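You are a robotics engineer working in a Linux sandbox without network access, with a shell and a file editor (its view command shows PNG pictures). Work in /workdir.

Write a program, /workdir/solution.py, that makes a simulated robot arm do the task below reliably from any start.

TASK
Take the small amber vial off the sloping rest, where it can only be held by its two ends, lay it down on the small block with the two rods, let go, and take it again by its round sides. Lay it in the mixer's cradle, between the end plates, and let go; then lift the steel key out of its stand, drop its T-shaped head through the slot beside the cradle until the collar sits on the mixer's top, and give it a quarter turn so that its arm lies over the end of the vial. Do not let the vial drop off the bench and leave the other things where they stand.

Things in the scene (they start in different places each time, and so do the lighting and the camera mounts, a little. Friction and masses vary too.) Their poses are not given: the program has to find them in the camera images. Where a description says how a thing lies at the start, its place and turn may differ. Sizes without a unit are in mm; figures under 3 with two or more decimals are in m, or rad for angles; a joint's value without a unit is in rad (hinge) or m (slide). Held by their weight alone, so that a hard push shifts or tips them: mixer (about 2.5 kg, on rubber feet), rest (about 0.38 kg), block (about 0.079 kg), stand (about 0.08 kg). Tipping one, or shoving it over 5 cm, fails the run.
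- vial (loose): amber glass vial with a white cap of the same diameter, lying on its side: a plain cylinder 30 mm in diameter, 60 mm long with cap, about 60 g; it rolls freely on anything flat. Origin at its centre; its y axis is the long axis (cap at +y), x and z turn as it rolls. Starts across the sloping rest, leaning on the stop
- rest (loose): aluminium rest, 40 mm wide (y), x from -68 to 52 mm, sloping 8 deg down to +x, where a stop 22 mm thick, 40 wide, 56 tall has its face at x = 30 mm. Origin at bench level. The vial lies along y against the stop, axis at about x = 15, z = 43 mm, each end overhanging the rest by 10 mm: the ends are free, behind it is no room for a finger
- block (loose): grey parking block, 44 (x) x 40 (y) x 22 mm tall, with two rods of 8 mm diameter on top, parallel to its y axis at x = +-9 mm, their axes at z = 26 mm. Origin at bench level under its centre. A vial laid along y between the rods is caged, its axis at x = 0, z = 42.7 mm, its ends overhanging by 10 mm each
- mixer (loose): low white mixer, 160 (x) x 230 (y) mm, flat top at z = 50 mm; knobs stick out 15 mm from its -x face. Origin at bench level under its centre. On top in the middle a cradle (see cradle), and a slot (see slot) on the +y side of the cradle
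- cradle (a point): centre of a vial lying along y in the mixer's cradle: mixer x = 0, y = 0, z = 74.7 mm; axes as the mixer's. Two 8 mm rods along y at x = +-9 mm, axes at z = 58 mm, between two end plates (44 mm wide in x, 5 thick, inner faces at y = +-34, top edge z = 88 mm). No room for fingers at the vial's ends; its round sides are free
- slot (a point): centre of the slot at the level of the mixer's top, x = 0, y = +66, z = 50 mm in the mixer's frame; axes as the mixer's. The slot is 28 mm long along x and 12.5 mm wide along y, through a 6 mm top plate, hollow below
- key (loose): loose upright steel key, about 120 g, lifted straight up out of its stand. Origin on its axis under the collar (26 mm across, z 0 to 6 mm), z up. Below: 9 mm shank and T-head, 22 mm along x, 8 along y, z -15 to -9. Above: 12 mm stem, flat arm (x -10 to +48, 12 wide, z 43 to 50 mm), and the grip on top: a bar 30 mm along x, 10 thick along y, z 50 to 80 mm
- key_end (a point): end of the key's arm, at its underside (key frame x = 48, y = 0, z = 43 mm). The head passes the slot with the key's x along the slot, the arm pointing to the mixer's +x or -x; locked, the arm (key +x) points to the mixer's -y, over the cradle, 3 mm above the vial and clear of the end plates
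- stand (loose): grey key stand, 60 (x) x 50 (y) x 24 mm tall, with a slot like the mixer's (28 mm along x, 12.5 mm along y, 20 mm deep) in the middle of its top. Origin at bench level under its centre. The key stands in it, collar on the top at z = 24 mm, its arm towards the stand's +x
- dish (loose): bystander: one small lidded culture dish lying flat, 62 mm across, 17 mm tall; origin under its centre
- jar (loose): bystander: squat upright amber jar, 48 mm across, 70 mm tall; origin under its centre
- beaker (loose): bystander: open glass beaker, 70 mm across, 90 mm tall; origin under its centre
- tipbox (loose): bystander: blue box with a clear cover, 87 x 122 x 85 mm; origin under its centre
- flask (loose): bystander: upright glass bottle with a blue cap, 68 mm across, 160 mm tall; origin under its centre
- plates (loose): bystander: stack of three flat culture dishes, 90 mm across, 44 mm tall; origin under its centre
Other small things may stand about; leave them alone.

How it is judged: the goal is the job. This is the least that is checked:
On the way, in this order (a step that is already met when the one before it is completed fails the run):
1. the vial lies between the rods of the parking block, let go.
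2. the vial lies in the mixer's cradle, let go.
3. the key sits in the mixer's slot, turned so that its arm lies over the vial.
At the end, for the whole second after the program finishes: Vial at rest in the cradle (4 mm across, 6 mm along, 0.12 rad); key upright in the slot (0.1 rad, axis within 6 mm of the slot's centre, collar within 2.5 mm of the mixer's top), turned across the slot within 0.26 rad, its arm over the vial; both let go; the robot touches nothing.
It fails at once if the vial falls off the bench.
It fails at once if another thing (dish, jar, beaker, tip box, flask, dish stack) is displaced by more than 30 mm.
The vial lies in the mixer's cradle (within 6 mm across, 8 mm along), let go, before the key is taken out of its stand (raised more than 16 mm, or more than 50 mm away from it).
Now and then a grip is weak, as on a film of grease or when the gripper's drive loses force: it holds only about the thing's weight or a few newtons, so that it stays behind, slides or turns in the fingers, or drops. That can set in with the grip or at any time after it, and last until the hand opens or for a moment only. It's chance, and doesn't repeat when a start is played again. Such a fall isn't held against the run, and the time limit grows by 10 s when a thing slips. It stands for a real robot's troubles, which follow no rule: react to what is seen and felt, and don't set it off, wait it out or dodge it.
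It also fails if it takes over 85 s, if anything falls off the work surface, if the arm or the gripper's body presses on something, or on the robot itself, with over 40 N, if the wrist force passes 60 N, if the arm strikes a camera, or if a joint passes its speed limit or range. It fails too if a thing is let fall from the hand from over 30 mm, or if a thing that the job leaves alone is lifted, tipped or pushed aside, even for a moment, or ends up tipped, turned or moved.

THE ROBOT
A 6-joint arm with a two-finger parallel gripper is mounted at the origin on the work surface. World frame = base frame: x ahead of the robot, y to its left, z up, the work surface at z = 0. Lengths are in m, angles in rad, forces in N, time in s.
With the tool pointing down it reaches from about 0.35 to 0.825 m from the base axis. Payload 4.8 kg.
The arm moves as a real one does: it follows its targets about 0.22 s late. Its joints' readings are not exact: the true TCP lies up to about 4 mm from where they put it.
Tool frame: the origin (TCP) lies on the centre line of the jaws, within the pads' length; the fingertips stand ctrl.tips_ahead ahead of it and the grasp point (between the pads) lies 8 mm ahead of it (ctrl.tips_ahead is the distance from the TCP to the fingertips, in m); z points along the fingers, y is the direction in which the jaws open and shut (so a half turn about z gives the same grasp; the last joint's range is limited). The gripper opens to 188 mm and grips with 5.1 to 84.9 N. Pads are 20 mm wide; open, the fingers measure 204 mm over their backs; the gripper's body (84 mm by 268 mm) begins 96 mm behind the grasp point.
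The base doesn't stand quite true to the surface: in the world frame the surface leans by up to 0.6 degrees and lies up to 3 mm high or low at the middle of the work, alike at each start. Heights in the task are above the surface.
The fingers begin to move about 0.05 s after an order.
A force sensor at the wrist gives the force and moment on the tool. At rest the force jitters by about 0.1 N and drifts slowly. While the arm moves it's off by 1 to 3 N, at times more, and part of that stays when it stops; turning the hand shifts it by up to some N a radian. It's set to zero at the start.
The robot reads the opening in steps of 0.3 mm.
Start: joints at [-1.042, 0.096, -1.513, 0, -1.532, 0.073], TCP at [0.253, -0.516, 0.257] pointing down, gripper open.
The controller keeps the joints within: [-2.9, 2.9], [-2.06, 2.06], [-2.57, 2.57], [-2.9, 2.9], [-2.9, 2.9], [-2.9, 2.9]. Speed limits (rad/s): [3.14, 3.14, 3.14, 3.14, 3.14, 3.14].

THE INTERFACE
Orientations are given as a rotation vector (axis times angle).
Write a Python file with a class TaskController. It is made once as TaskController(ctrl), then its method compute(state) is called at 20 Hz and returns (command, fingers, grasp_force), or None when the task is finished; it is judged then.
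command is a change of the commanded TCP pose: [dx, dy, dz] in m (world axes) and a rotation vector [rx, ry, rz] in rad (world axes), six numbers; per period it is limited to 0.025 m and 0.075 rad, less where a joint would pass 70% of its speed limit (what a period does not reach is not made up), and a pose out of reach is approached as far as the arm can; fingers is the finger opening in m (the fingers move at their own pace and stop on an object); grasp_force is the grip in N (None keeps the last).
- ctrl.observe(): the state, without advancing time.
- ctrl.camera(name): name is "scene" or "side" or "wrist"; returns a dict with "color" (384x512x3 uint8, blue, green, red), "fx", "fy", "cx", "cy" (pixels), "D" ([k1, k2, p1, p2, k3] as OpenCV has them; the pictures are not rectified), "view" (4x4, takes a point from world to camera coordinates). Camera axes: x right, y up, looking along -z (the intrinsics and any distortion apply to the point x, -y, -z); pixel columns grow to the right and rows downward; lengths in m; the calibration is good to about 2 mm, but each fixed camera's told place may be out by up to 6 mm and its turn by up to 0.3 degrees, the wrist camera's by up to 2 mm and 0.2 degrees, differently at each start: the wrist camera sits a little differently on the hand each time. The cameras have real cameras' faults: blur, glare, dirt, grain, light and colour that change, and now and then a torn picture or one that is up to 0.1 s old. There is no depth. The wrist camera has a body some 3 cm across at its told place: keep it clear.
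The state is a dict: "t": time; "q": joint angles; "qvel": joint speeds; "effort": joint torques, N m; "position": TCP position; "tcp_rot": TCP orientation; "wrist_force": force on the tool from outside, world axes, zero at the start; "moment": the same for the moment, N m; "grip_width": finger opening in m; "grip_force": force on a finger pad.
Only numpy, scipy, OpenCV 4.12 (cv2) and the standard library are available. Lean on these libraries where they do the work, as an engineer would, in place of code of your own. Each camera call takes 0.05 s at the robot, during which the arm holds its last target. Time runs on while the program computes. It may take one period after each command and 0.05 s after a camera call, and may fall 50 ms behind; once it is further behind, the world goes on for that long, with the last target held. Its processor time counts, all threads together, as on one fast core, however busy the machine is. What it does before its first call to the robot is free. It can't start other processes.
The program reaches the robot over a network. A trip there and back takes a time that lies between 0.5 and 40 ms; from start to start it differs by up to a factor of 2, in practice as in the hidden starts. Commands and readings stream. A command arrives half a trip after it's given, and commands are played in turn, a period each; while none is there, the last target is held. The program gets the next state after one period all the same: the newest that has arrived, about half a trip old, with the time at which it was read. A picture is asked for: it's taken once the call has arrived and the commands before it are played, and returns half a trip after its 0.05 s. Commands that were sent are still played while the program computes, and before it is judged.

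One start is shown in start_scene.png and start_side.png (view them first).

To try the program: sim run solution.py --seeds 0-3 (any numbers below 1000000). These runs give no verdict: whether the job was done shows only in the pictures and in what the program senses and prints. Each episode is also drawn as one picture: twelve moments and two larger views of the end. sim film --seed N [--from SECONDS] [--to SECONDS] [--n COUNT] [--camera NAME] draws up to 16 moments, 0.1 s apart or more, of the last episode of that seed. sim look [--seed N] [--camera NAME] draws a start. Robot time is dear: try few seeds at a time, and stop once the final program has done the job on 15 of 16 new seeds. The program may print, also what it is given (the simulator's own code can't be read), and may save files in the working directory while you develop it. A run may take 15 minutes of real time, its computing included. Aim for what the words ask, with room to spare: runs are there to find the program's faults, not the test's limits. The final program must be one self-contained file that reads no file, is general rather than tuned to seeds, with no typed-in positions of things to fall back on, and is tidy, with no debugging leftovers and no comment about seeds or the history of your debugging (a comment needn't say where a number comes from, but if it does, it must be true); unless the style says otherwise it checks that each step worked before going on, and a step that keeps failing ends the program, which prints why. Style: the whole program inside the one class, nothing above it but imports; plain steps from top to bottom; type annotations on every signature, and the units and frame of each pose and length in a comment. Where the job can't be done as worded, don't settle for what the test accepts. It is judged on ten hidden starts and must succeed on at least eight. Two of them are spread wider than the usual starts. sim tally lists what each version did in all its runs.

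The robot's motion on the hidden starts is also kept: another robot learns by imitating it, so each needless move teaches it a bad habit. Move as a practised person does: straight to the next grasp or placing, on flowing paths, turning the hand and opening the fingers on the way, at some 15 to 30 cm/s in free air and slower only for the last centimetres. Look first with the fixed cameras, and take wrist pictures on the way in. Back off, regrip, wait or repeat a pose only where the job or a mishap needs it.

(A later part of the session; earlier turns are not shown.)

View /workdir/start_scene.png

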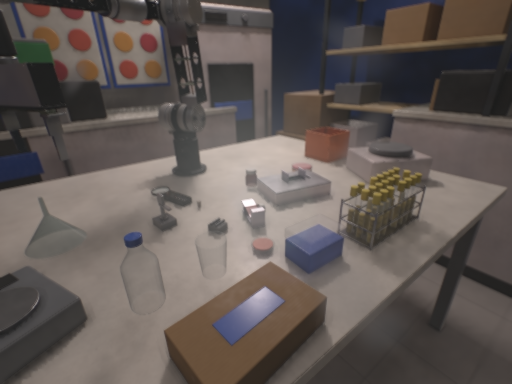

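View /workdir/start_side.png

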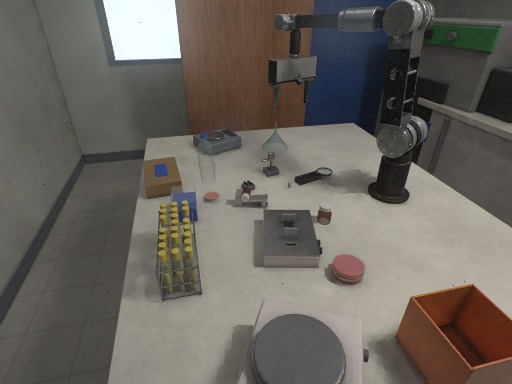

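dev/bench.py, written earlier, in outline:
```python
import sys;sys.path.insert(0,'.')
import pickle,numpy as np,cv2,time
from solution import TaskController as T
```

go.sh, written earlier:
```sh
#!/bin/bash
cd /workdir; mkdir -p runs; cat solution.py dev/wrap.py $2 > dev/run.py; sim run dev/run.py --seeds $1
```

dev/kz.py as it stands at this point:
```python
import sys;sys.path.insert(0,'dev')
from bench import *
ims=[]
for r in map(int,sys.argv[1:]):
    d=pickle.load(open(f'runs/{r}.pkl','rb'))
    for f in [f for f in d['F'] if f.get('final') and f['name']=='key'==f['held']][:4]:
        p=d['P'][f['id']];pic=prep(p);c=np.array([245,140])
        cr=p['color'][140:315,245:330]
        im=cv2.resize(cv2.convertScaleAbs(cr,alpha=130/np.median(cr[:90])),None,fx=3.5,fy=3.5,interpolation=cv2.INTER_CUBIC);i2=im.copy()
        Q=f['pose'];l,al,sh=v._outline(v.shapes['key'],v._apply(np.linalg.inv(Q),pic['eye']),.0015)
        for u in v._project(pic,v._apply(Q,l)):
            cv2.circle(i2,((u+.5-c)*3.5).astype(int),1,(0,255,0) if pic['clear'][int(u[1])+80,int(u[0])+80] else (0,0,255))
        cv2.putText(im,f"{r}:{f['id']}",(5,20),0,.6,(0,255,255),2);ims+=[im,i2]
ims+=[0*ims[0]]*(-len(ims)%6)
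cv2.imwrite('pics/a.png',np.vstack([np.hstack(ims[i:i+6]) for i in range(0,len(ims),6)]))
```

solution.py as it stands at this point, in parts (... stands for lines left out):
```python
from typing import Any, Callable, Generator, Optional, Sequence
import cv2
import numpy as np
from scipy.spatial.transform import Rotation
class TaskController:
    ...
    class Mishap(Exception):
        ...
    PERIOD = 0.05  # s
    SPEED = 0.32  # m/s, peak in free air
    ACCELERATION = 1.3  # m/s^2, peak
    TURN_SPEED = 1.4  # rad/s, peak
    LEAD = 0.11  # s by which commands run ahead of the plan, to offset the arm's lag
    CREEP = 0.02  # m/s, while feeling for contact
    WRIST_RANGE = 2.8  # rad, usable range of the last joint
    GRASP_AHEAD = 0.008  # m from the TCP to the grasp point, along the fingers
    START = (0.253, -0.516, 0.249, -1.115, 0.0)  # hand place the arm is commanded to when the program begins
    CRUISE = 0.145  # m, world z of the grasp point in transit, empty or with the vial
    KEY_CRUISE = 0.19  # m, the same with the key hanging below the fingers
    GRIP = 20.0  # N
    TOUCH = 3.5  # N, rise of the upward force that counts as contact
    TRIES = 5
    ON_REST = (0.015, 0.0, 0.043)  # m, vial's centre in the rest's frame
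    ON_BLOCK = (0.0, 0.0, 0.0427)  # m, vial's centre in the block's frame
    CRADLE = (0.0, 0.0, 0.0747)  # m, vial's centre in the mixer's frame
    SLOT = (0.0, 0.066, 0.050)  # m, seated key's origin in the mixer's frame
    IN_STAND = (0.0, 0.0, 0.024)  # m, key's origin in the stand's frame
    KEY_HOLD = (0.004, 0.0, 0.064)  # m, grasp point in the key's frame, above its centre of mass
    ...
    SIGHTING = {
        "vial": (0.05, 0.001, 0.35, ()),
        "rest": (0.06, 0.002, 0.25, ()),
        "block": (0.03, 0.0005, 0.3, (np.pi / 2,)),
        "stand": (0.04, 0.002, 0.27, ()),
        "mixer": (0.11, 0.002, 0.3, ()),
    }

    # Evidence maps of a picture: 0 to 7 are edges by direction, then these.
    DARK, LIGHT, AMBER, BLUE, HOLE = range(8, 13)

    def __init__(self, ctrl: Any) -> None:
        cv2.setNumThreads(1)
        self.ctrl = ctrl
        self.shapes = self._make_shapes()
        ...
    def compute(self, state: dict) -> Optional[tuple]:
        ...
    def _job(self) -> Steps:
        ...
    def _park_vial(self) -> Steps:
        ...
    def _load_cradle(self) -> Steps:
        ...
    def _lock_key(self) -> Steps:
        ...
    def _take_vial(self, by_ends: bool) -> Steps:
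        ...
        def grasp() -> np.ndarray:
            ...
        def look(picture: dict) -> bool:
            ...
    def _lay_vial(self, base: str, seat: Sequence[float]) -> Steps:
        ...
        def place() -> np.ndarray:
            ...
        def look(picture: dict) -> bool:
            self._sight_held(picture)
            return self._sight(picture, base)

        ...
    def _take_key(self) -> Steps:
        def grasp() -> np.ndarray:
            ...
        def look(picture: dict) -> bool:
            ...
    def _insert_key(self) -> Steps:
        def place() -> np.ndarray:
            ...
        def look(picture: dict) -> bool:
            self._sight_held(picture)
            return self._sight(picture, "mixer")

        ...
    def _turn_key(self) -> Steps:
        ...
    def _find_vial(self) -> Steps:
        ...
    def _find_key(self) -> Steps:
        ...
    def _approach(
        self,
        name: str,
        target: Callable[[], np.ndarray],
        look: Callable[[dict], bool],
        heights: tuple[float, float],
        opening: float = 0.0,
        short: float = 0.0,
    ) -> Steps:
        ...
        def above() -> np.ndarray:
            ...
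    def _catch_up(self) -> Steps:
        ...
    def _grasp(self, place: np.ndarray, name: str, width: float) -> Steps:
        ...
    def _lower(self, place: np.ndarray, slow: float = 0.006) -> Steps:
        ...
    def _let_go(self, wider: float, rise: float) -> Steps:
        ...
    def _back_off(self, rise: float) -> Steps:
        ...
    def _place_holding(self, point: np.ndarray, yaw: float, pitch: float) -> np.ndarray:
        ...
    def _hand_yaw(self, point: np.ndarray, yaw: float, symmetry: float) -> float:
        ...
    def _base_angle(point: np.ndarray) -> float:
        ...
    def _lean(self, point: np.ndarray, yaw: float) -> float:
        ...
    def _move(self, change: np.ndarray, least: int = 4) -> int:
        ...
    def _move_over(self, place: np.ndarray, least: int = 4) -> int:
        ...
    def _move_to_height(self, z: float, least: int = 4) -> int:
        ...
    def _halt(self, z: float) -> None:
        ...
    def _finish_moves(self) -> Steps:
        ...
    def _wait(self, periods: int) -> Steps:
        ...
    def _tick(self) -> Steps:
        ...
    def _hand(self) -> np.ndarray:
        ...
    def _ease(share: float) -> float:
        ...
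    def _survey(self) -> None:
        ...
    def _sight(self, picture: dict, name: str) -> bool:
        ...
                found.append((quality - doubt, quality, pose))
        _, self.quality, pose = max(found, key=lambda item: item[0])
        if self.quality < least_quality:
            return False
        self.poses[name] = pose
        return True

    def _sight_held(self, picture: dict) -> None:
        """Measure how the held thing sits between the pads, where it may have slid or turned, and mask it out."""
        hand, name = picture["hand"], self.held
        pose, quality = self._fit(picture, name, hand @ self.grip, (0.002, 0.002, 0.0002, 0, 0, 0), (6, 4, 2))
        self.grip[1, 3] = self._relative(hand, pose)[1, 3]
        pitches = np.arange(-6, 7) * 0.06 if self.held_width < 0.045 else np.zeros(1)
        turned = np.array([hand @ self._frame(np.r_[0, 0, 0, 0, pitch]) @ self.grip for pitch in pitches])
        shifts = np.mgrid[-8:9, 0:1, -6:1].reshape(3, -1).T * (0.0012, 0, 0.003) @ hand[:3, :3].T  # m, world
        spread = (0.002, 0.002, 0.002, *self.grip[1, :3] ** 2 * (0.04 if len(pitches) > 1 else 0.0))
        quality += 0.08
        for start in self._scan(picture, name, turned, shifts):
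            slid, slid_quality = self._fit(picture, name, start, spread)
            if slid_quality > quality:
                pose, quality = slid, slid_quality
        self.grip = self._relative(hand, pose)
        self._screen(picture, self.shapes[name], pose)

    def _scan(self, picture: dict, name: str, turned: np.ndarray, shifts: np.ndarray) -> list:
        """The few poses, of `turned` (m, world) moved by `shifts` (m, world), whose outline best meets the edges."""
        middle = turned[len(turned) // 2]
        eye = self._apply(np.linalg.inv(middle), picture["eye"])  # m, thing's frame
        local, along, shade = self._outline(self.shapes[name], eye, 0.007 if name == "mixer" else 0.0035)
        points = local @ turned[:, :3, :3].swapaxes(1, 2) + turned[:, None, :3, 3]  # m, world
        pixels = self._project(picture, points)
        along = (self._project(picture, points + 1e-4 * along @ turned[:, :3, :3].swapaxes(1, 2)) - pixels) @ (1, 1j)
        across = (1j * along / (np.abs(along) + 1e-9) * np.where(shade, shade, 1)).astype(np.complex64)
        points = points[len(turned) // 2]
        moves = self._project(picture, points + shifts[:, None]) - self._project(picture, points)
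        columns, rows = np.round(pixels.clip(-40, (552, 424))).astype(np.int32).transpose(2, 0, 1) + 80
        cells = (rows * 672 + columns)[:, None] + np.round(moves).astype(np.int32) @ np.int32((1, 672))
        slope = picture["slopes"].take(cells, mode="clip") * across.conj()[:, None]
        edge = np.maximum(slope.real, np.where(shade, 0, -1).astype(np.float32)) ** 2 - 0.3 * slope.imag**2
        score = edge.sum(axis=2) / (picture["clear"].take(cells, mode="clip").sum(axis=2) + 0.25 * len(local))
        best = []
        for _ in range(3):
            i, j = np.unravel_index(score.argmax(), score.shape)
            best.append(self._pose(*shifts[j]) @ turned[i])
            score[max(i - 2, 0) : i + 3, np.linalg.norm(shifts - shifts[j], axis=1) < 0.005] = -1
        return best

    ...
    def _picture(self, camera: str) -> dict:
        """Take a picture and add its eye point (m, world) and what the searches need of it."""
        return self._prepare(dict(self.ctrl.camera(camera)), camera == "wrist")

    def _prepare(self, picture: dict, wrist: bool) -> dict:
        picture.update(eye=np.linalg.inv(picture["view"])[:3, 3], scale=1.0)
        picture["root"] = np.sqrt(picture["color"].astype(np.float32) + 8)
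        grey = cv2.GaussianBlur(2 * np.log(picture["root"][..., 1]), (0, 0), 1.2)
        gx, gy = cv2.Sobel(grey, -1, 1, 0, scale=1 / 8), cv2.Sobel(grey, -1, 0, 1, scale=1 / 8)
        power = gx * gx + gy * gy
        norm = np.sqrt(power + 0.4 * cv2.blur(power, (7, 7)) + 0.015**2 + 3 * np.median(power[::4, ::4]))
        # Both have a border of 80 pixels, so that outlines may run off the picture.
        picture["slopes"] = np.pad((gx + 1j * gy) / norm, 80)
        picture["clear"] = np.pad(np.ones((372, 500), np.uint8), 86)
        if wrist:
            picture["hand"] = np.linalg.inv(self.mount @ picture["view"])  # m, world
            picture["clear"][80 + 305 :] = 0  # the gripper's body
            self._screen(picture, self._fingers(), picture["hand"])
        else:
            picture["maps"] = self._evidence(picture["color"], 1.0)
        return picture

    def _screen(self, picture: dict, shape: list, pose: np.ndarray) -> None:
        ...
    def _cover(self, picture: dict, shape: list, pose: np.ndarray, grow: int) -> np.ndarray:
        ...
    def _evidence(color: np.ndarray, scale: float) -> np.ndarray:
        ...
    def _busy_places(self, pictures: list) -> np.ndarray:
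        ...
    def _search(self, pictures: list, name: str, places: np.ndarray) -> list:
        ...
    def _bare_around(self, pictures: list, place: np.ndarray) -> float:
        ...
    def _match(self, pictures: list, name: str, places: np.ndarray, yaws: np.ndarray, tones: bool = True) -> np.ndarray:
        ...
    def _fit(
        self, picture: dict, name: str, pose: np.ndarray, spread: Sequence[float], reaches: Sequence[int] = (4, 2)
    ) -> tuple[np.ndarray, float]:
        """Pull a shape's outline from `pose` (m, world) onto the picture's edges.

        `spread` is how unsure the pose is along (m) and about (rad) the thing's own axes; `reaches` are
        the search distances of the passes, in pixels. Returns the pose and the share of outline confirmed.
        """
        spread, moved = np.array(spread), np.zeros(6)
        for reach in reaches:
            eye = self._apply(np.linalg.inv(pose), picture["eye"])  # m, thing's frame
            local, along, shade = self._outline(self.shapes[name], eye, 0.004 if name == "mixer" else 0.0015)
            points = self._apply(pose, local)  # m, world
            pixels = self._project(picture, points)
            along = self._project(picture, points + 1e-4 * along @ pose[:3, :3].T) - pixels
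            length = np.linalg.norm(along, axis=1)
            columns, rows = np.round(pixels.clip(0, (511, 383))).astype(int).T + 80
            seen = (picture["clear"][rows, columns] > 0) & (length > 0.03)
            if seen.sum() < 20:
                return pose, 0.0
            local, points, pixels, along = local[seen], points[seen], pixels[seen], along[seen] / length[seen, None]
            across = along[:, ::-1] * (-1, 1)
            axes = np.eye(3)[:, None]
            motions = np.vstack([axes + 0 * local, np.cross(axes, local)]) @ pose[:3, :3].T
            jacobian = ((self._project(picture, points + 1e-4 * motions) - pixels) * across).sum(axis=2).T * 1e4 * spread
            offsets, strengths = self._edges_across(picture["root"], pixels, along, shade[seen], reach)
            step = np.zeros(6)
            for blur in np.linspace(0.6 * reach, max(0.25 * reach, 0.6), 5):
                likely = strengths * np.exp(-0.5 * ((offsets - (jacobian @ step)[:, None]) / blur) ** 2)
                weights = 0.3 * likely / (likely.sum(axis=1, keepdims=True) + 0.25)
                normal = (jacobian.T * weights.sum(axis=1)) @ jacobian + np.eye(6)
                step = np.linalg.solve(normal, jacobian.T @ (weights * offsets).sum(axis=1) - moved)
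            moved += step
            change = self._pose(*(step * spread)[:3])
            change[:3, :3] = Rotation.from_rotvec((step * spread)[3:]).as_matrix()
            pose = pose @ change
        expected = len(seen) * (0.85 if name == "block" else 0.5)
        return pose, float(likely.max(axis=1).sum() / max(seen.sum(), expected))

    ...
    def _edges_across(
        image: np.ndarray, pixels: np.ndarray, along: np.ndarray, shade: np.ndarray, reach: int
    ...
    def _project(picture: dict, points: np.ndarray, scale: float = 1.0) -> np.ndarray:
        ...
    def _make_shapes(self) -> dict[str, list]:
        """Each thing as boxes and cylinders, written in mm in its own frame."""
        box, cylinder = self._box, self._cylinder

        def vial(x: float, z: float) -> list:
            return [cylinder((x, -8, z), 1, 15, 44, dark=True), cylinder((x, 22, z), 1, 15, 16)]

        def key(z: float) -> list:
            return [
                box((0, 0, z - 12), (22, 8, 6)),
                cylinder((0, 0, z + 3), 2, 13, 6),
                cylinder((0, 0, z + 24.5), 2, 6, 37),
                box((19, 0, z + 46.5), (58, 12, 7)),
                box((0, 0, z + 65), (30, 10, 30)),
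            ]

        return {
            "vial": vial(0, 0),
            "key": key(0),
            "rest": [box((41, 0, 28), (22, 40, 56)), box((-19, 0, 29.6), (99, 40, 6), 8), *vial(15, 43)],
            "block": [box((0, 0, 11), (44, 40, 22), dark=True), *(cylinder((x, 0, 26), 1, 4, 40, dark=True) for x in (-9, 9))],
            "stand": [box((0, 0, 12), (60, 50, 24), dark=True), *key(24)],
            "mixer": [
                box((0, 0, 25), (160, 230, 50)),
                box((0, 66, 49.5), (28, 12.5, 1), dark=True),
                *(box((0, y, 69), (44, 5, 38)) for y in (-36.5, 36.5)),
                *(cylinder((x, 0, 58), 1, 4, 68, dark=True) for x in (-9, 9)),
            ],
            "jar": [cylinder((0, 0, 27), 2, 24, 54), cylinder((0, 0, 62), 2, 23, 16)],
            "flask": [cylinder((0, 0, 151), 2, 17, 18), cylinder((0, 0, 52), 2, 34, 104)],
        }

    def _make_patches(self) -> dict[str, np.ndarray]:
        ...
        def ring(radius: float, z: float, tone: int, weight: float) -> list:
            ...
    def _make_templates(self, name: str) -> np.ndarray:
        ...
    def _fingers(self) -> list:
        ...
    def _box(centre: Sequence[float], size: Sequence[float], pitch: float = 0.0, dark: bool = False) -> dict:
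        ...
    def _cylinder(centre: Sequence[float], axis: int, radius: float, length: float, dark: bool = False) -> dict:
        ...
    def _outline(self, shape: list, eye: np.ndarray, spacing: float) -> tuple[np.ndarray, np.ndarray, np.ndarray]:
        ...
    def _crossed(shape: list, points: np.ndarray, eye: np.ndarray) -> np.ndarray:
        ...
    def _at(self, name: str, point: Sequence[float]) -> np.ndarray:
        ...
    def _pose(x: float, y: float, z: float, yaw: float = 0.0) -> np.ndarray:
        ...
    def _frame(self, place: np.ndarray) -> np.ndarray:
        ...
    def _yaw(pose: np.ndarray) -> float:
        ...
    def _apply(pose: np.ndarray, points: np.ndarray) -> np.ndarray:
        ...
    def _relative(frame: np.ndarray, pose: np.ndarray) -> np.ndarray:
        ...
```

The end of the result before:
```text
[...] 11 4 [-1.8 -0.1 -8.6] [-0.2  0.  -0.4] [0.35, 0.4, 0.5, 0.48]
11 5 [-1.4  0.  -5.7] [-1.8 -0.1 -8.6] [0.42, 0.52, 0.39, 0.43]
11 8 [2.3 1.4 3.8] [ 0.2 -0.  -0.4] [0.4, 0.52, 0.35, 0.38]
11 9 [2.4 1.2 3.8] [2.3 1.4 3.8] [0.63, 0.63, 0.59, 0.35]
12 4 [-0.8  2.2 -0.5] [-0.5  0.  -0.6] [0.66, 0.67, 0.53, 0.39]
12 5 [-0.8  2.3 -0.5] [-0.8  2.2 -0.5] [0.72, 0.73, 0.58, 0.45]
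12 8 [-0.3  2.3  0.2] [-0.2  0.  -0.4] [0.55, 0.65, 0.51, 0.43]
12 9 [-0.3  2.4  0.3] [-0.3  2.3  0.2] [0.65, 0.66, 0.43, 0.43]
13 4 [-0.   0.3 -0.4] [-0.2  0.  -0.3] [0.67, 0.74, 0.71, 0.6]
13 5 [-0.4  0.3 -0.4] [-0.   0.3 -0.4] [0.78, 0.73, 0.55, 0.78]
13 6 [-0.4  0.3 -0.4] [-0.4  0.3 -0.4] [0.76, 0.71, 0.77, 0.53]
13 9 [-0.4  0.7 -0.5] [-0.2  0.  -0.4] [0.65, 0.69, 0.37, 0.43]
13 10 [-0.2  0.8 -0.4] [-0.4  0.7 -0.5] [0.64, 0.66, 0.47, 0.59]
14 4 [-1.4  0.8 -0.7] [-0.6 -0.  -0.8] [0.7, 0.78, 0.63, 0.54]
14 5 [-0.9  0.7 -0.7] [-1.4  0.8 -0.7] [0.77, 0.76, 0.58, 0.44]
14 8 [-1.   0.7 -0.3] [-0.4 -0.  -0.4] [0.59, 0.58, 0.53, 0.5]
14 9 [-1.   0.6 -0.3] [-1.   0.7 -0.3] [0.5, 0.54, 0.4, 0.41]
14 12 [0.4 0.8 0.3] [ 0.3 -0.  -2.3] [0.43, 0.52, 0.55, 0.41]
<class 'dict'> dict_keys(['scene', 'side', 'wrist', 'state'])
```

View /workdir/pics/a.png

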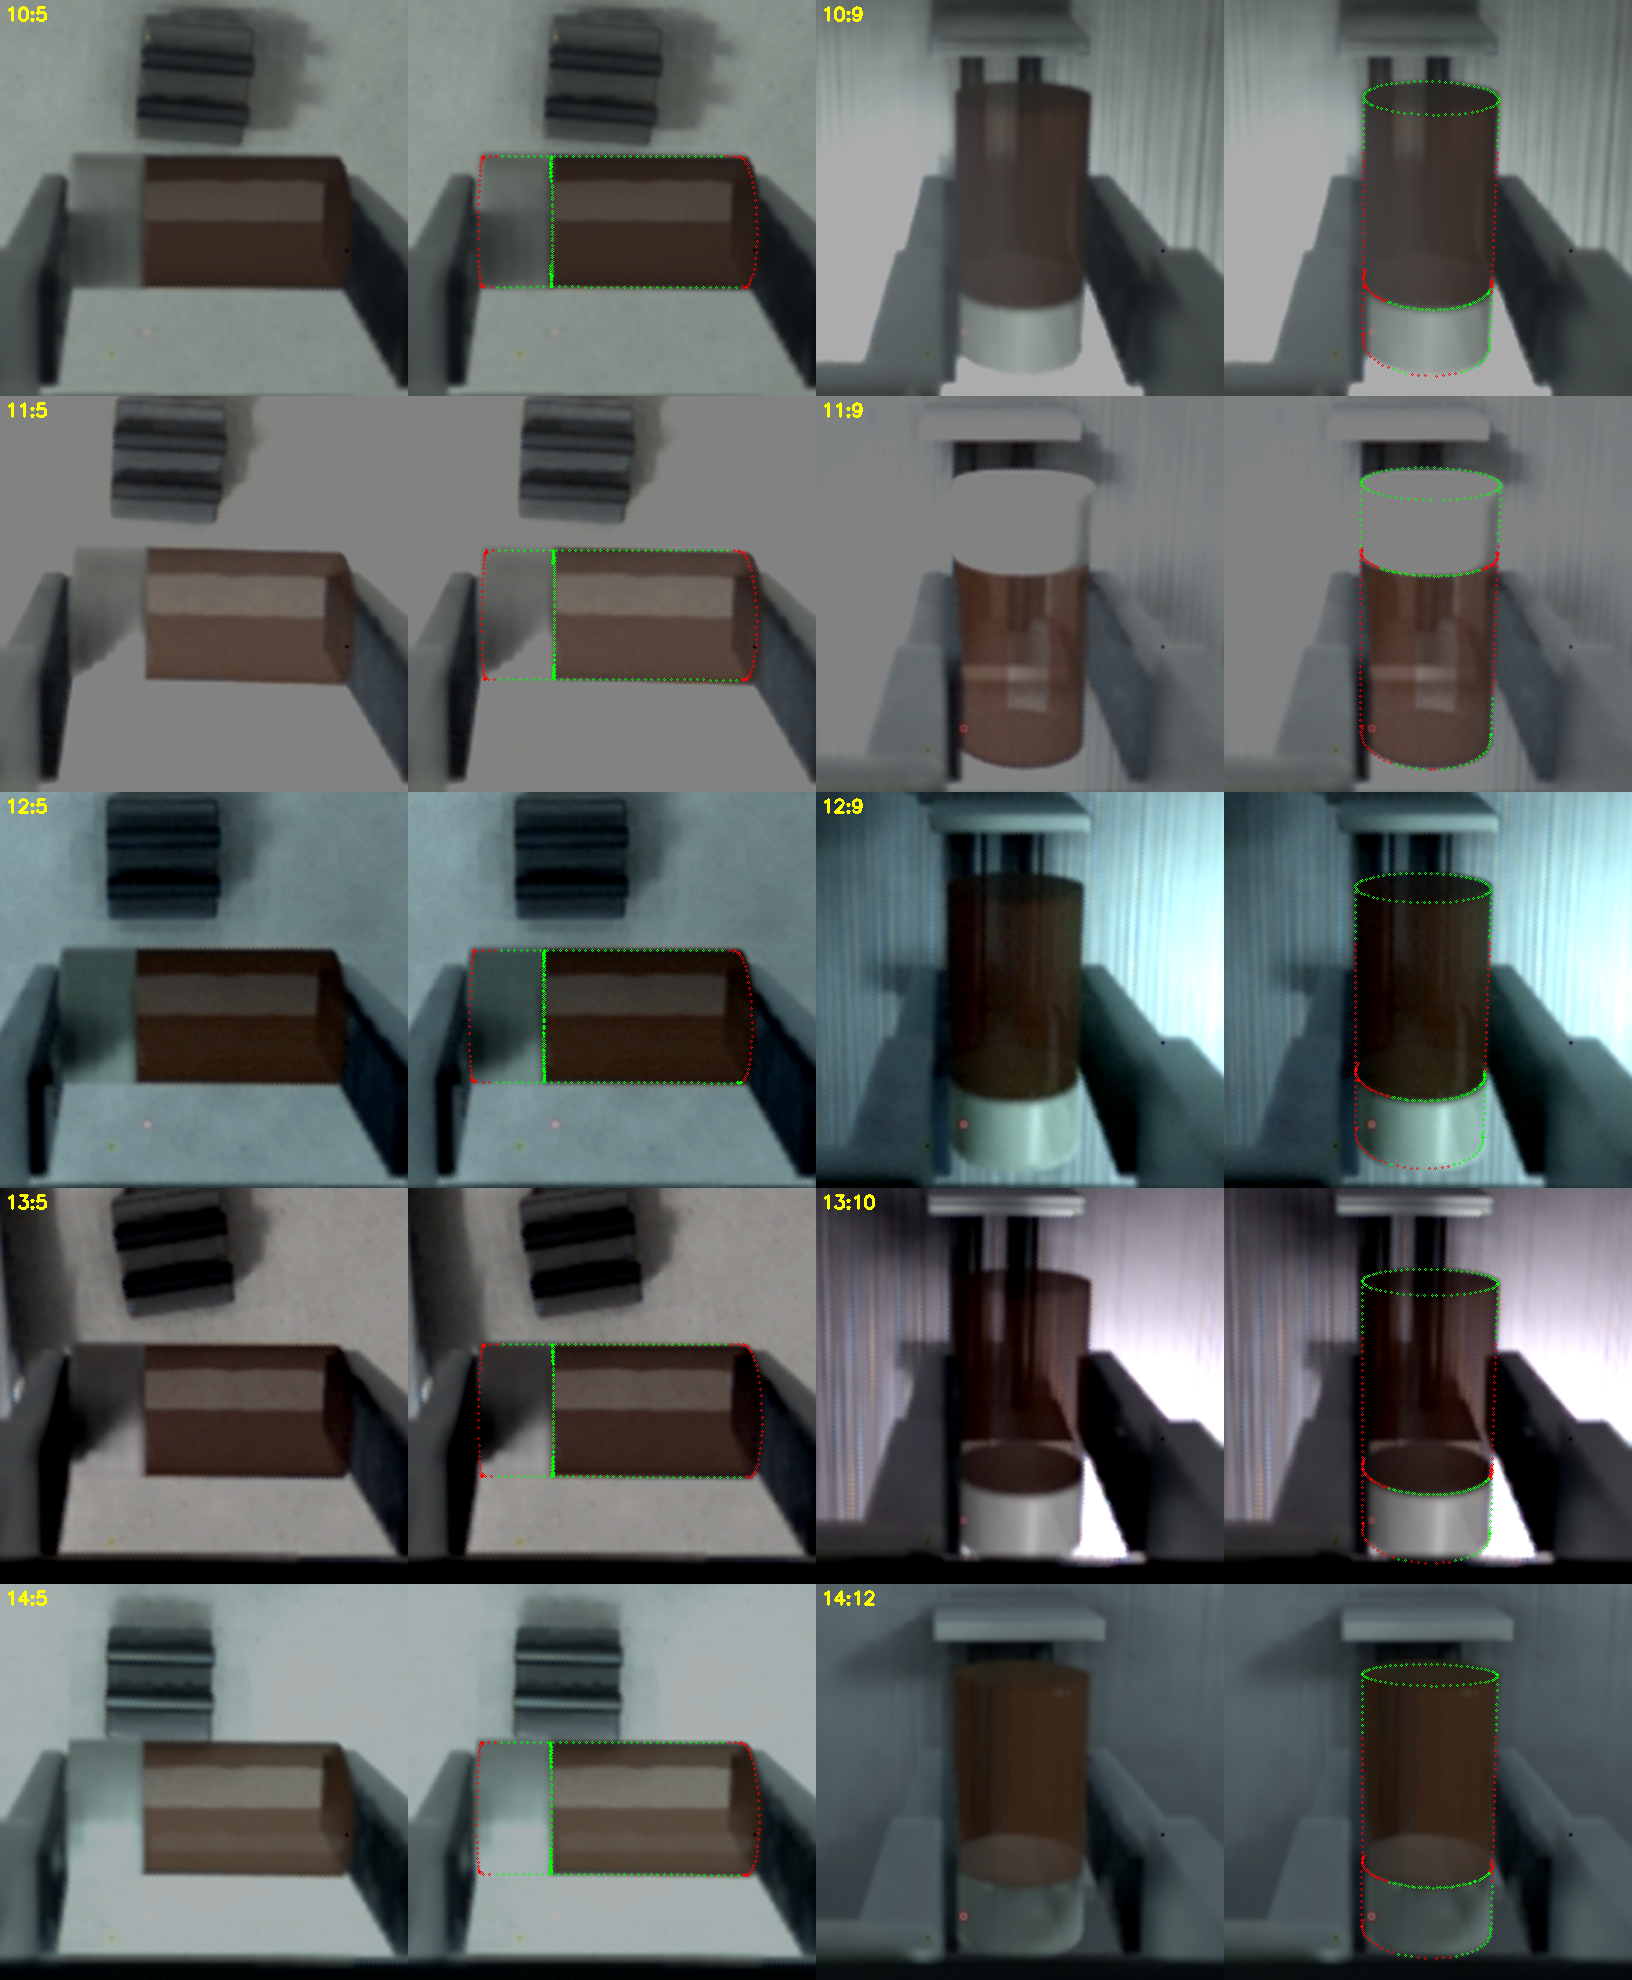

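```bash
cd /workdir && export OMP_NUM_THREADS=1 OPENBLAS_NUM_THREADS=1; cp solution.py dev/v10.py; cat > /tmp/p.py <<'E'
import re
s=open('solution.py').read()
def rep(a,b,n=1):
    global s
    assert s.count(a)>=1,a
    s=s.replace(a,b)
i=s.index('    def _sight_held'); j=s.index('    def _scan')
s=s[:i]+'''    def _sight_held(self, picture: dict) -> None:
        """Measure how the held thing sits between the pads, where it may have slid or turned."""
        hand, name = picture["hand"], "key top" if self.held == "key" else "vial"
        firm, _ = self._fit(picture, name, hand @ self.grip, (0.002, 0.002, 0.0002, 0, 0, 0), (6, 4))
        self.grip[1, 3] = self._relative(hand, firm)[1, 3]
        turning = self.held_width < 0.045  # held by its ends, the vial can only spin, which changes nothing
        pitches = np.arange(-12, 13) * 0.04 if turning else np.zeros(1)
        turned = np.array([hand @ self._frame(np.r_[0, 0, 0, 0, pitch]) @ self.grip for pitch in pitches])
        shifts = np.mgrid[-10:11, 0:1, -9:2].reshape(3, -1).T * (0.0008, 0, 0.002) @ hand[:3, :3].T  # m, world
        spread = (0.002, 0.002, 0.0015 if self.held == "key" else 0.0003, *self.grip[1, :3] ** 2 * 0.02 * turning)
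        found = []
        for start in (firm, *self._scan(picture, name, turned, shifts)):
            pose, quality = self._fit(picture, name, start, spread, (3, 2))
            slip = np.abs(self._relative(firm, pose) - np.eye(4))
            found.append((quality - min(0.15, 15 * slip[2, 3] + 0.6 * slip[2, :2].max()), pose))
        self.grip = self._relative(hand, max(found, key=lambda item: item[0])[1])

'''+s[j:]
rep('''        return self._prepare(dict(self.ctrl.camera(camera)), camera == "wrist")
''','''        picture = self._prepare(dict(self.ctrl.camera(camera)), camera == "wrist")
        if camera == "wrist":
            if self.held:
                self._sight_held(picture)
                self._screen(picture, self.shapes[self.held], picture["hand"] @ self.grip)
            self._screen(picture, self._fingers(), picture["hand"])
        return picture
''')
rep('''            self._screen(picture, self._fingers(), picture["hand"])
        else:
''','''        else:
''')
rep('''            self._sight_held(picture)
            return''','''            return''')
rep('''eye, 0.007 if name == "mixer" else 0.0035)''','''eye, 2 * self.SPACING.get(name, 0.0015))''')
rep('''eye, 0.004 if name == "mixer" else 0.0015)''','''eye, self.SPACING.get(name, 0.0015))''')
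rep('''    # Evidence maps of a picture''','''    SPACING = {"mixer": 0.004, "key top": 0.0006}  # m between outline points, where not 0.0015

    # Evidence maps of a picture''')
rep('''        return {
            "vial": vial(0, 0),
''','''        # The edges of the key that the wrist camera sees between the closed fingers.
        collar = [(13 * np.cos(angle), 13 * np.sin(angle), 6) for angle in np.linspace(0.65, 1.45, 5)]
        ends = ((48, 4, 50), (15, 3, 50), (15, 3, 80), (-15, 1, 80))
        lines = [
            *(((x, -4, z), (x, y, z)) for x, y, z in ends),
            *(((x, y, 50), (x + 3, y, 50)) for x in (22, 32, 42) for y in (-6, 6)),
            *zip(collar, collar[1:]),
        ]
        nowhere = np.array([[0, 0, 1, -1.0]])  # lines hide nothing

        return {
            "key top": [{"planes": nowhere, "edges": np.array(lines) / 1e3, "round": None, "dark": False}],
            "vial": vial(0, 0),
''')
open('solution.py','w').write(s)
E
python3 /tmp/p.py; cat > dev/kz.py <<'E'
import sys;sys.path.insert(0,'dev')
from bench import *
from scipy.spatial.transform import Rotation as R
ims=[]
def show(G): 
    e=np.degrees(np.arctan2(G[2,1],np.hypot(G[0,1],G[1,1]))) if v.held=='vial' else np.degrees(np.arctan2(G[0,2],G[2,2]))
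    return f"{G[:3,3]*1e3} {e:.1f}"
for r in map(int,sys.argv[1:]):
    d=pickle.load(open(f'runs/{r}.pkl','rb'));last=None
    for p in d['P']:
        if not p['held']: last=None;continue
        v.held=p['held'];v.held_width=p['st']['grip_width']
        if last is None: g0=p['grip'].copy()
        last=1
        pic=prep(p);v.grip=g0.copy();t=time.process_time();v._sight_held(pic);t=time.process_time()-t;G=v.grip.copy()
        o=f"{r}:{p['id']} {v.held} {show(g0)} -> {show(G)} {t*1e3:.0f}ms |"
        for k in range(5):
            D=v._frame(np.r_[rng.uniform(-.005,.005),0,0,0,0])@v._frame(np.r_[0,0,0,0,rng.uniform(-.4,.4)*(v.held_width<.045)*(k>1)])
            v.grip=D@v._pose(0,0,rng.uniform(0,.014))@g0;v._sight_held(pic);E=v._relative(G,v.grip)
            o+=f" {np.linalg.norm(E[:2,3])*1e3:.1f}/{E[2,3]*1e3:.0f}/{np.degrees(np.arccos(min(1,E[2,2]))):.0f}"
        print(o)
        if v.held!='key': continue
        c=np.array([245,140]);cr=p['color'][140:315,245:330]
        im=cv2.resize(cv2.convertScaleAbs(cr,alpha=130/np.median(cr[:90])),None,fx=3.5,fy=3.5,interpolation=cv2.INTER_CUBIC)
        Q=pic['hand']@G;l,al,sh=v._outline(v.shapes['key top'],v._apply(np.linalg.inv(Q),pic['eye']),.0015)
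        for u in v._project(pic,v._apply(Q,l)): cv2.circle(im,((u+.5-c)*3.5).astype(int),1,(0,255,0))
        cv2.putText(im,f"{r}:{p['id']}",(5,20),0,.6,(0,255,255),2);ims+=[im]
ims+=[0*ims[0]]*(-len(ims)%6)
cv2.imwrite('pics/a.png',np.vstack([np.hstack(ims[i:i+6]) for i in range(0,len(ims),6)]))
E
python3 dev/kz.py 10 11 12 13 14
```

View /workdir/pics/a.png

```text
10:4 vial [-0.3  0.  -0.3] 0.0 -> [ 0.2  0.8 -0.3] 0.0 31ms | 0.5/-1/0 1.1/-3/0 0.9/-2/0 0.0/0/0 0.1/0/0
10:5 vial [-0.3  0.  -0.3] 0.0 -> [-0.1  0.7 -0.3] 0.0 29ms | 0.5/1/0 0.1/0/0 0.3/-1/0 0.7/-2/0 0.3/-1/0
10:8 vial [-0.4  0.  -0.5] 0.0 -> [-0.7  0.6 -0.5] -1.7 53ms | 0.1/-0/1 0.2/0/1 3.3/13/20 0.2/0/1 0.1/-1/1
10:9 vial [-0.4  0.  -0.5] 0.0 -> [-0.7  0.6 -0.5] -1.5 40ms | 2.6/6/6 4.2/10/12 0.0/-0/1 1.0/2/1 0.7/-2/2
10:13 key [ -4.3   0.  -64.5] 0.0 -> [ -5.6  -0.4 -64.8] 0.7 22ms | 0.2/1/0 2.7/10/1 0.9/-5/1 3.9/10/7 8.6/-3/7
10:14 key [ -4.3   0.  -64.5] 0.0 -> [ -5.4  -0.2 -64.1] 0.5 20ms | 1.7/16/3 3.1/10/0 2.4/11/1 5.7/12/10 20.1/12/18
11:4 vial [-0.2  0.  -0.4] 0.0 -> [ 1.2  0.3 -0.4] 0.0 30ms | 0.1/0/0 3.7/7/0 2.2/-6/0 0.4/1/0 1.5/3/0
11:5 vial [-0.2  0.  -0.4] 0.0 -> [ 0.4  0.2 -0.3] 0.0 29ms | 0.4/-1/0 0.2/1/0 0.7/2/0 0.3/1/0 0.4/-1/0
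11:8 vial [ 0.2  0.  -0.4] -0.0 -> [-0.1  0.6 -0.3] -0.6 40ms | 3.9/9/2 2.8/5/3 2.2/-4/4 2.8/6/3 3.1/6/3
11:9 vial [ 0.2  0.  -0.4] -0.0 -> [1.8 0.9 1.8] 2.4 44ms | 2.2/7/2 1.9/6/1 0.8/2/0 0.0/0/1 3.2/9/1
11:13 key [ -4.4   0.  -64.4] 0.0 -> [ -3.    1.  -64.6] -0.8 21ms | 0.7/-2/1 2.4/11/1 2.5/10/0 0.9/4/0 0.3/-1/0
11:14 key [ -4.4   0.  -64.4] 0.0 -> [ -1.9   0.1 -66.3] -2.2 20ms | 2.6/12/1 0.1/-0/0 0.3/0/0 0.4/-1/0 0.7/-1/0
12:4 vial [-0.5  0.  -0.6] 0.0 -> [-0.   2.3  1.5] 0.0 31ms | 0.0/0/0 0.1/0/0 0.0/-0/0 1.1/3/0 0.1/-0/0
12:5 vial [-0.5  0.  -0.6] 0.0 -> [0.  2.3 1.6] 0.0 20ms | 0.3/1/0 0.8/2/0 0.3/1/0 0.2/-0/0 1.5/4/0
12:8 vial [-0.2  0.  -0.4] -0.0 -> [-0.5  2.1 -0.3] -1.0 28ms | 0.3/1/0 1.2/3/2 0.1/1/1 0.9/3/20 0.5/1/1
12:9 vial [-0.2  0.  -0.4] -0.0 -> [-0.5  2.3 -0.3] -2.0 31ms | 0.7/2/2 0.6/2/1 1.0/3/2 0.8/2/1 0.6/2/1
12:13 key [ -4.4   0.  -64.7] 0.1 -> [ -3.3   2.8 -64.7] -0.4 14ms | 2.1/8/0 2.2/9/1 0.4/-2/1 0.7/3/0 0.2/-2/1
12:14 key [ -4.4   0.  -64.7] 0.1 -> [ -3.5   3.  -64.8] -0.3 14ms | 0.1/1/0 2.5/11/1 0.2/-2/0 2.1/9/1 0.9/1/1
13:4 vial [-0.2  0.  -0.3] -0.0 -> [-0.   0.4 -0.5] -0.0 20ms | 0.7/-2/0 0.1/-0/0 0.1/-0/0 0.5/-1/0 0.7/-2/0
13:5 vial [-0.2  0.  -0.3] -0.0 -> [-0.4  0.4 -0.3] -0.0 20ms | 0.2/1/0 0.5/1/0 0.0/-0/0 0.1/-0/0 0.1/-0/0
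13:6 vial [-0.2  0.  -0.3] -0.0 -> [-0.4  0.4 -0.4] -0.0 20ms | 0.4/-1/0 0.8/-2/0 0.0/-0/0 0.5/1/0 0.6/-2/0
13:9 vial [-0.2  0.  -0.4] -0.0 -> [-0.4  0.6 -0.5] -0.7 28ms | 0.7/2/0 3.1/6/7 2.1/2/19 0.8/2/0 0.2/0/1
13:10 vial [-0.2  0.  -0.4] -0.0 -> [-0.2  0.8 -0.3] 0.3 27ms | 3.5/7/0 3.5/9/8 1.3/3/2 2.5/6/5 3.4/8/7
13:14 key [ -4.2   0.  -64.5] 0.0 -> [ -2.6   0.7 -63.8] -0.8 14ms | 1.3/5/0 0.7/4/0 1.1/6/0 1.0/4/0 0.5/2/0
13:15 key [ -4.2   0.  -64.5] 0.0 -> [ -1.9   0.7 -64.1] -1.5 15ms | 0.6/6/1 0.0/0/0 0.7/7/1 0.5/6/1 0.5/5/1
14:4 vial [-0.6  0.  -0.8] -0.0 -> [-1.3  0.8 -0.4] -0.0 23ms | 1.6/5/0 0.2/1/0 0.8/2/0 1.2/3/0 1.9/5/0
14:5 vial [-0.6  0.  -0.8] -0.0 -> [-0.2  0.9  1.3] -0.0 21ms | 0.1/-0/0 0.2/1/0 0.7/2/0 0.3/-1/0 0.5/-1/0
14:8 vial [-0.4  0.  -0.4] -0.0 -> [-1.   0.6 -0.2] 0.0 46ms | 0.6/2/1 2.8/13/0 1.8/9/22 2.3/6/3 1.8/5/5
14:9 vial [-0.4  0.  -0.4] -0.0 -> [-1.1  0.5 -0.3] 0.5 46ms | 3.9/11/1 3.8/8/6 0.9/2/1 5.0/9/5 4.7/10/4
14:12 vial [ 0.3  0.  -2.3] -0.0 -> [-0.7  0.4 -2.2] 0.8 42ms | 1.7/4/1 4.1/10/1 1.5/8/20 1.2/7/15 1.0/2/0
14:16 key [ -4.3   0.  -64.3] 0.0 -> [ -8.1   1.6 -63.5] 0.9 22ms | 0.5/3/1 0.5/5/1 0.3/2/0 0.2/2/0 0.4/4/1
14:17 key [ -4.3   0.  -64.3] 0.0 -> [-10.4   1.3 -71.5] 0.6 14ms | 0.1/-0/0 2.2/10/1 0.0/0/0 0.3/0/0 0.1/0/0
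14:18 key [ -4.3   0.  -64.3] 0.0 -> [ -7.7   1.3 -64.5] 0.2 14ms | 0.1/-0/0 2.4/9/1 1.1/-9/2 0.2/-2/0 0.3/-1/0
```

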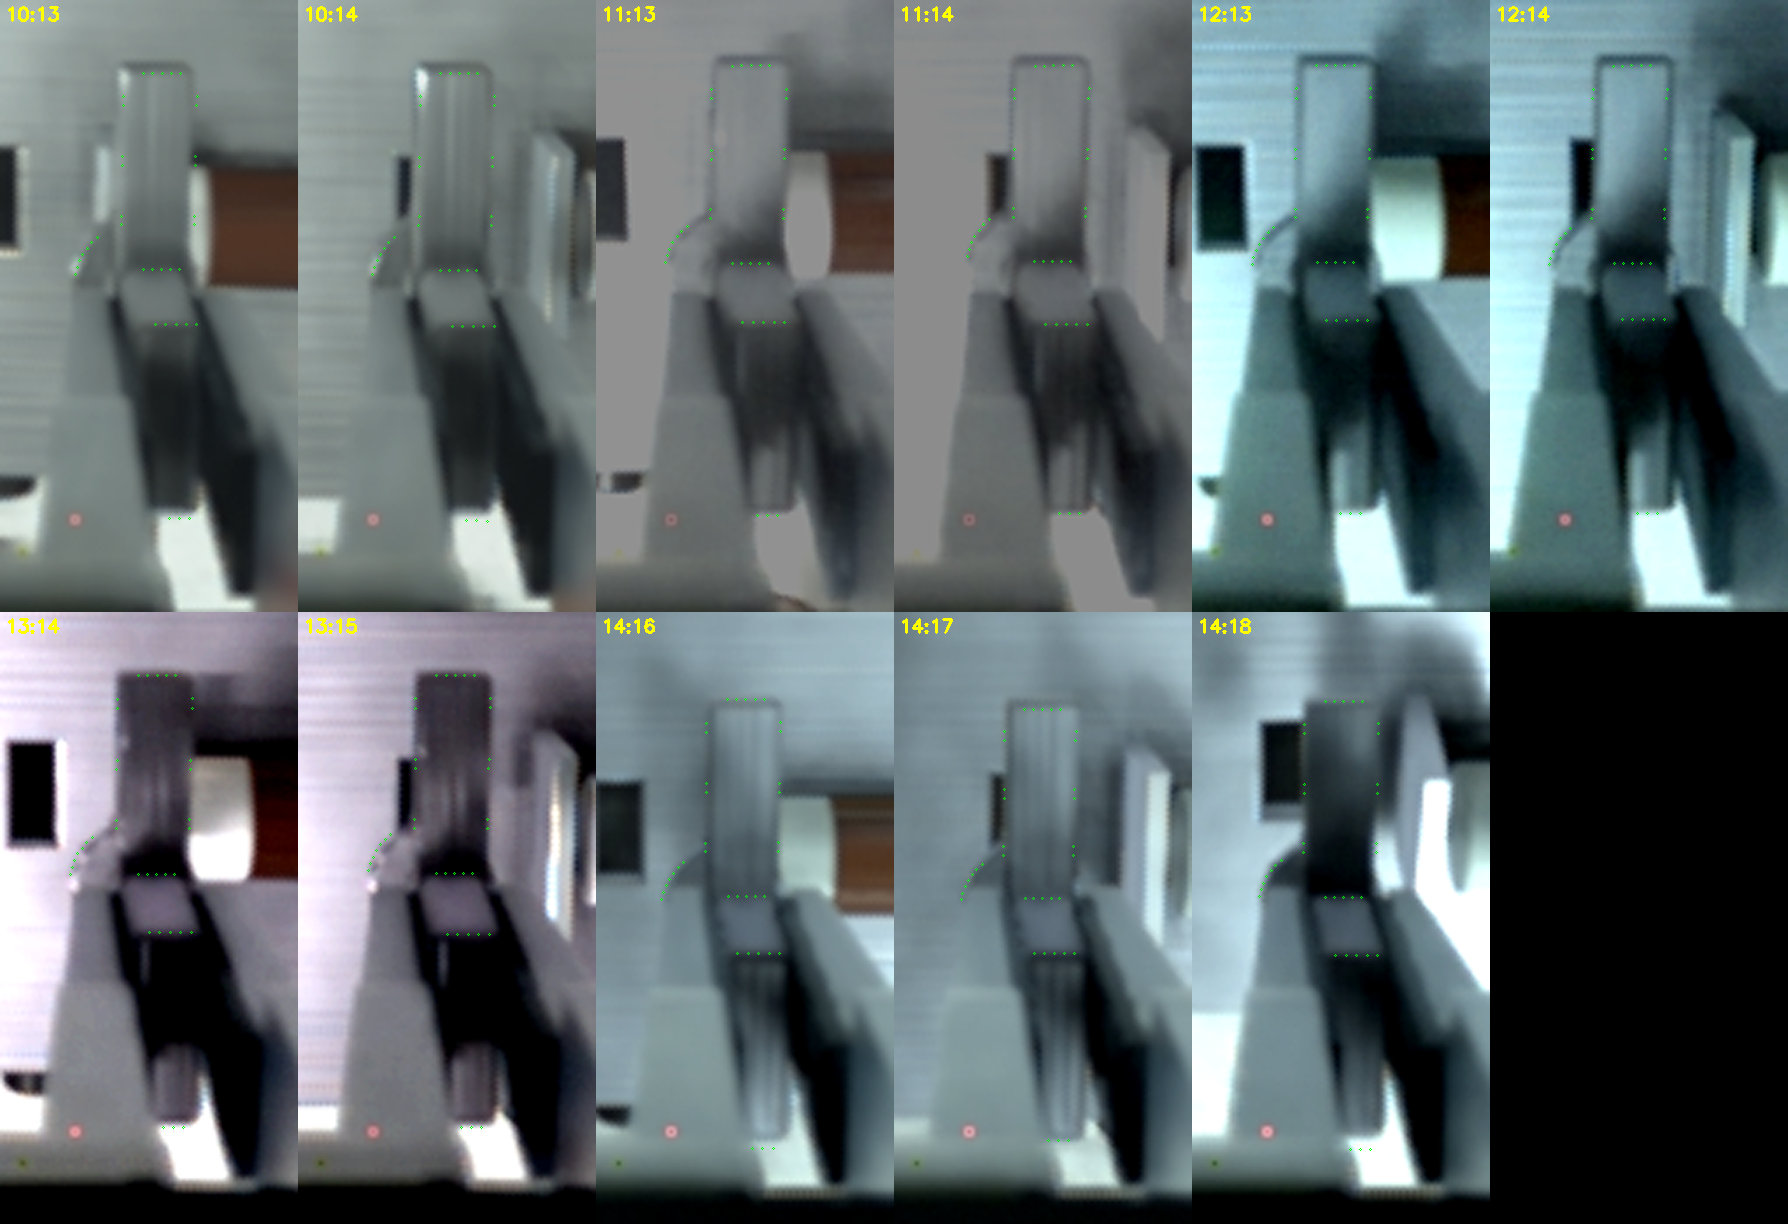

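```bash
cd /workdir && export OMP_NUM_THREADS=1 OPENBLAS_NUM_THREADS=1; cat > /tmp/p.py <<'E'
s=open('solution.py').read()
def rep(a,b):
    global s
    assert s.count(a)>=1,a
    s=s.replace(a,b)
rep('''ends = ((48, 4, 50), (15, 3, 50), (15, 3, 80), (-15, 1, 80))''','''ends = ((48, 4, 46), (48, 4, 46), (14.5, 3, 50), (14.8, 3, 80), *[(-15, 0, 80)] * 4)''')
rep('''(((x, -4, z), (x, y, z)) for x, y, z in ends)''','''(((x, -3.5, z), (x, y, z)) for x, y, z in ends)''')
rep('''(0.002, 0.002, 0.0015 if self.held == "key" else 0.0003,''','''(0.002, 0.002, 0.003 if self.held == "key" else 0.0003,''')
rep('''min(0.15, 15 * slip[2, 3] + 0.6 * slip[2, :2].max())''','''min(0.12, 8 * slip[2, 3] + 0.6 * slip[2, :2].max())''')
open('solution.py','w').write(s)
E
python3 /tmp/p.py; python3 dev/kz.py 10 11 12 13 14 | grep key;  python3 dev/kz.py 10 11 12 13 14 | grep vial
```

```text
10:13 key [ -4.3   0.  -64.5] 0.0 -> [ -6.1  -0.7 -68.8] 0.3 17ms | 0.0/-0/0 0.7/1/1 0.5/1/1 3.3/15/8 0.8/1/1
10:14 key [ -4.3   0.  -64.5] 0.0 -> [ -6.   -0.8 -69.8] 0.0 16ms | 1.6/11/5 1.5/11/5 2.4/13/6 2.4/13/6 4.0/17/9
11:13 key [ -4.4   0.  -64.4] 0.0 -> [ -3.4   0.8 -66.8] -1.0 25ms | 0.8/-1/1 0.7/-1/1 1.2/9/4 0.3/-0/0 0.3/-1/0
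11:14 key [ -4.4   0.  -64.4] 0.0 -> [ -2.4   0.1 -67.9] -2.1 22ms | 0.1/0/0 1.4/6/1 2.0/5/0 0.5/-0/0 1.8/4/0
12:13 key [ -4.4   0.  -64.7] 0.1 -> [ -3.7   2.7 -66.4] -0.4 15ms | 0.0/-0/0 2.4/10/1 0.5/-0/1 0.2/-0/0 0.1/-1/0
12:14 key [ -4.4   0.  -64.7] 0.1 -> [ -3.9   3.  -66.5] -0.4 17ms | 0.6/-1/1 0.0/-0/0 0.1/-0/0 0.4/-1/1 0.5/-1/1
13:14 key [ -4.2   0.  -64.5] 0.0 -> [ -2.8   0.6 -64.9] -0.8 18ms | 0.6/-1/1 0.5/-1/1 0.2/0/0 0.4/-1/1 0.6/-1/1
13:15 key [ -4.2   0.  -64.5] 0.0 -> [ -2.2   0.5 -65.6] -1.5 21ms | 0.0/-0/0 0.0/0/0 0.5/1/1 0.0/0/0 0.0/0/0
14:16 key [ -4.3   0.  -64.3] 0.0 -> [ -8.6   1.2 -67.1] 0.7 22ms | 0.1/-0/0 0.2/-1/0 0.6/0/1 0.7/-0/1 0.6/0/1
14:17 key [ -4.3   0.  -64.3] 0.0 -> [ -8.9   1.5 -67. ] 0.9 22ms | 0.0/-0/0 0.0/-0/0 0.7/1/1 2.1/-4/0 2.5/-4/1
14:18 key [ -4.3   0.  -64.3] 0.0 -> [ -8.7   0.7 -71.6] -0.5 17ms | 0.1/-0/0 0.1/-0/0 0.1/-0/0 0.1/-0/0 0.2/-0/0
10:4 vial [-0.3  0.  -0.3] 0.0 -> [ 0.2  0.8 -0.3] 0.0 22ms | 0.5/-1/0 1.1/-3/0 0.9/-2/0 0.7/-2/0 0.1/0/0
10:5 vial [-0.3  0.  -0.3] 0.0 -> [-0.1  0.7 -0.3] 0.0 20ms | 0.5/1/0 0.1/0/0 0.3/-1/0 0.7/-2/0 0.3/-1/0
10:8 vial [-0.4  0.  -0.5] 0.0 -> [-0.7  0.6 -0.5] -1.7 31ms | 0.1/-0/1 0.2/0/1 1.1/3/0 0.2/0/1 0.1/-1/1
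10:9 vial [-0.4  0.  -0.5] 0.0 -> [-0.7  0.6 -0.5] -1.5 27ms | 2.6/6/6 4.2/10/12 0.0/-0/1 1.0/2/1 0.7/-2/2
11:4 vial [-0.2  0.  -0.4] 0.0 -> [ 0.5  0.1 -2.4] 0.0 20ms | 0.1/0/0 4.4/9/0 1.7/-4/0 1.1/3/0 1.3/4/0
11:5 vial [-0.2  0.  -0.4] 0.0 -> [ 0.4  0.2 -0.3] 0.0 19ms | 0.4/-1/0 0.2/1/0 0.7/2/0 0.3/1/0 0.4/-1/0
11:8 vial [ 0.2  0.  -0.4] -0.0 -> [-0.1  0.6 -0.3] -0.6 29ms | 3.9/9/2 2.8/5/3 2.2/-4/4 2.8/6/3 3.1/6/3
11:9 vial [ 0.2  0.  -0.4] -0.0 -> [1.8 0.9 1.8] 2.4 32ms | 2.2/7/2 1.9/6/1 0.8/2/0 0.0/0/1 1.9/5/1
12:4 vial [-0.5  0.  -0.6] 0.0 -> [-0.   2.3  1.5] 0.0 21ms | 0.0/0/0 0.1/0/0 0.0/-0/0 1.1/3/0 0.1/-0/0
12:5 vial [-0.5  0.  -0.6] 0.0 -> [0.  2.3 1.6] 0.0 21ms | 0.3/1/0 0.8/2/0 0.3/1/0 0.2/-0/0 1.5/4/0
12:8 vial [-0.2  0.  -0.4] -0.0 -> [-0.5  2.1 -0.3] -1.0 32ms | 0.3/1/0 1.2/3/2 0.1/1/1 0.9/3/20 0.5/1/1
12:9 vial [-0.2  0.  -0.4] -0.0 -> [-0.5  2.3 -0.2] -0.8 29ms | 0.7/2/0 0.6/2/0 1.0/3/1 0.8/2/0 0.6/2/0
13:4 vial [-0.2  0.  -0.3] -0.0 -> [-0.   0.4 -0.5] -0.0 28ms | 0.7/-2/0 0.1/-0/0 0.1/-0/0 0.5/-1/0 0.7/-2/0
13:5 vial [-0.2  0.  -0.3] -0.0 -> [-0.4  0.4 -0.3] -0.0 20ms | 0.2/1/0 0.5/1/0 0.0/-0/0 0.1/-0/0 0.1/-0/0
13:6 vial [-0.2  0.  -0.3] -0.0 -> [-0.4  0.4 -0.4] -0.0 20ms | 0.4/-1/0 0.8/-2/0 0.0/-0/0 0.5/1/0 0.6/-2/0
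13:9 vial [-0.2  0.  -0.4] -0.0 -> [-0.4  0.6 -0.5] -0.7 27ms | 0.7/2/0 3.1/6/7 2.1/2/19 1.5/-3/0 0.2/0/1
13:10 vial [-0.2  0.  -0.4] -0.0 -> [-0.2  0.8 -0.3] 0.3 27ms | 3.4/8/7 3.5/9/8 1.3/3/2 2.5/6/5 3.4/8/7
14:4 vial [-0.6  0.  -0.8] -0.0 -> [-1.3  0.8 -0.4] -0.0 25ms | 1.6/5/0 0.2/1/0 0.8/2/0 1.2/3/0 1.9/5/0
14:5 vial [-0.6  0.  -0.8] -0.0 -> [-0.2  0.9  1.3] -0.0 21ms | 0.1/-0/0 0.2/1/0 0.7/2/0 0.3/-1/0 0.5/-1/0
14:8 vial [-0.4  0.  -0.4] -0.0 -> [-1.   0.6 -0.2] 0.0 38ms | 0.6/2/1 2.8/13/0 1.8/9/22 2.3/6/3 1.8/5/5
14:9 vial [-0.4  0.  -0.4] -0.0 -> [-1.1  0.5 -0.3] 0.5 35ms | 4.2/9/5 3.8/8/6 0.6/-0/3 5.0/9/5 4.7/10/4
14:12 vial [ 0.3  0.  -2.3] -0.0 -> [-0.7  0.4 -2.2] 0.8 32ms | 1.7/4/1 4.1/10/1 1.5/8/20 1.2/7/15 1.0/2/0
```

```bash
cd /workdir && cat > /tmp/p.py <<'E'
s=open('solution.py').read()
def rep(a,b):
    global s
    assert s.count(a)>=1,a
    s=s.replace(a,b)
rep('''13 * np.sin(angle), 6) for''','''13 * np.sin(angle), 4) for''')
rep('''        found = []
        for start in (firm, *self._scan(picture, name, turned, shifts)):
            pose, quality = self._fit(picture, name, start, spread, (3, 2))
            slip = np.abs(self._relative(firm, pose) - np.eye(4))
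            found.append((quality - min(0.12, 8 * slip[2, 3] + 0.6 * slip[2, :2].max()), pose))
        self.grip = self._relative(hand, max(found, key=lambda item: item[0])[1])
''','''        found = [self._fit(picture, name, firm, (0.002, 0.002, 0.0003, 0, 0, 0), (3, 2))]
        for start in self._scan(picture, name, turned, shifts):
            pose, quality = self._fit(picture, name, start, spread, (3, 2))
            slip = np.abs(self._relative(firm, pose)[2])  # tilts (rad) and slide along the fingers (m)
            found.append((pose, quality - 0.03 - min(0.08, 4 * slip[3] + 0.5 * slip[:2].max())))
        self.grip = self._relative(hand, max(found, key=lambda item: item[1])[0])
''')
open('solution.py','w').write(s)
E
python3 /tmp/p.py; cat > dev/x_drop.py <<'E'

_B2=TaskController
class TaskController(_B2):
    def _job(s):
        print('tips',s.ctrl.tips_ahead)
        s._survey()
        yield from s._take_vial(True)
        s._move_to_height(0.05+0.09); yield from s._wait(10)
        n=s._move_over(np.r_[(s.poses['rest'][:2,3]+s.poses['mixer'][:2,3])/2,0,s.goal[3],0])
        yield from s._wait(n-5)
        s.held=None; s.opening=0.07
        for k in range(12):
            yield from s._wait(8)
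            for c in ('scene','side','wrist'): s._picture(c)
E
dev/go.sh 0-0 dev/x_drop.py
```

```text
seed 0: ran (14.42 s, 0.81 s of it while the program computed)
  peaks (forces smoothed over 0.04 s; joint_speed as a share of its limit): {'wrist_N': 5.33, 'joint_speed': 0.2}
  printed:
    tips 0.019
    saved run 15
seed 0 drawn, picture: /workdir/pics/film_41_0.png
1 run
```

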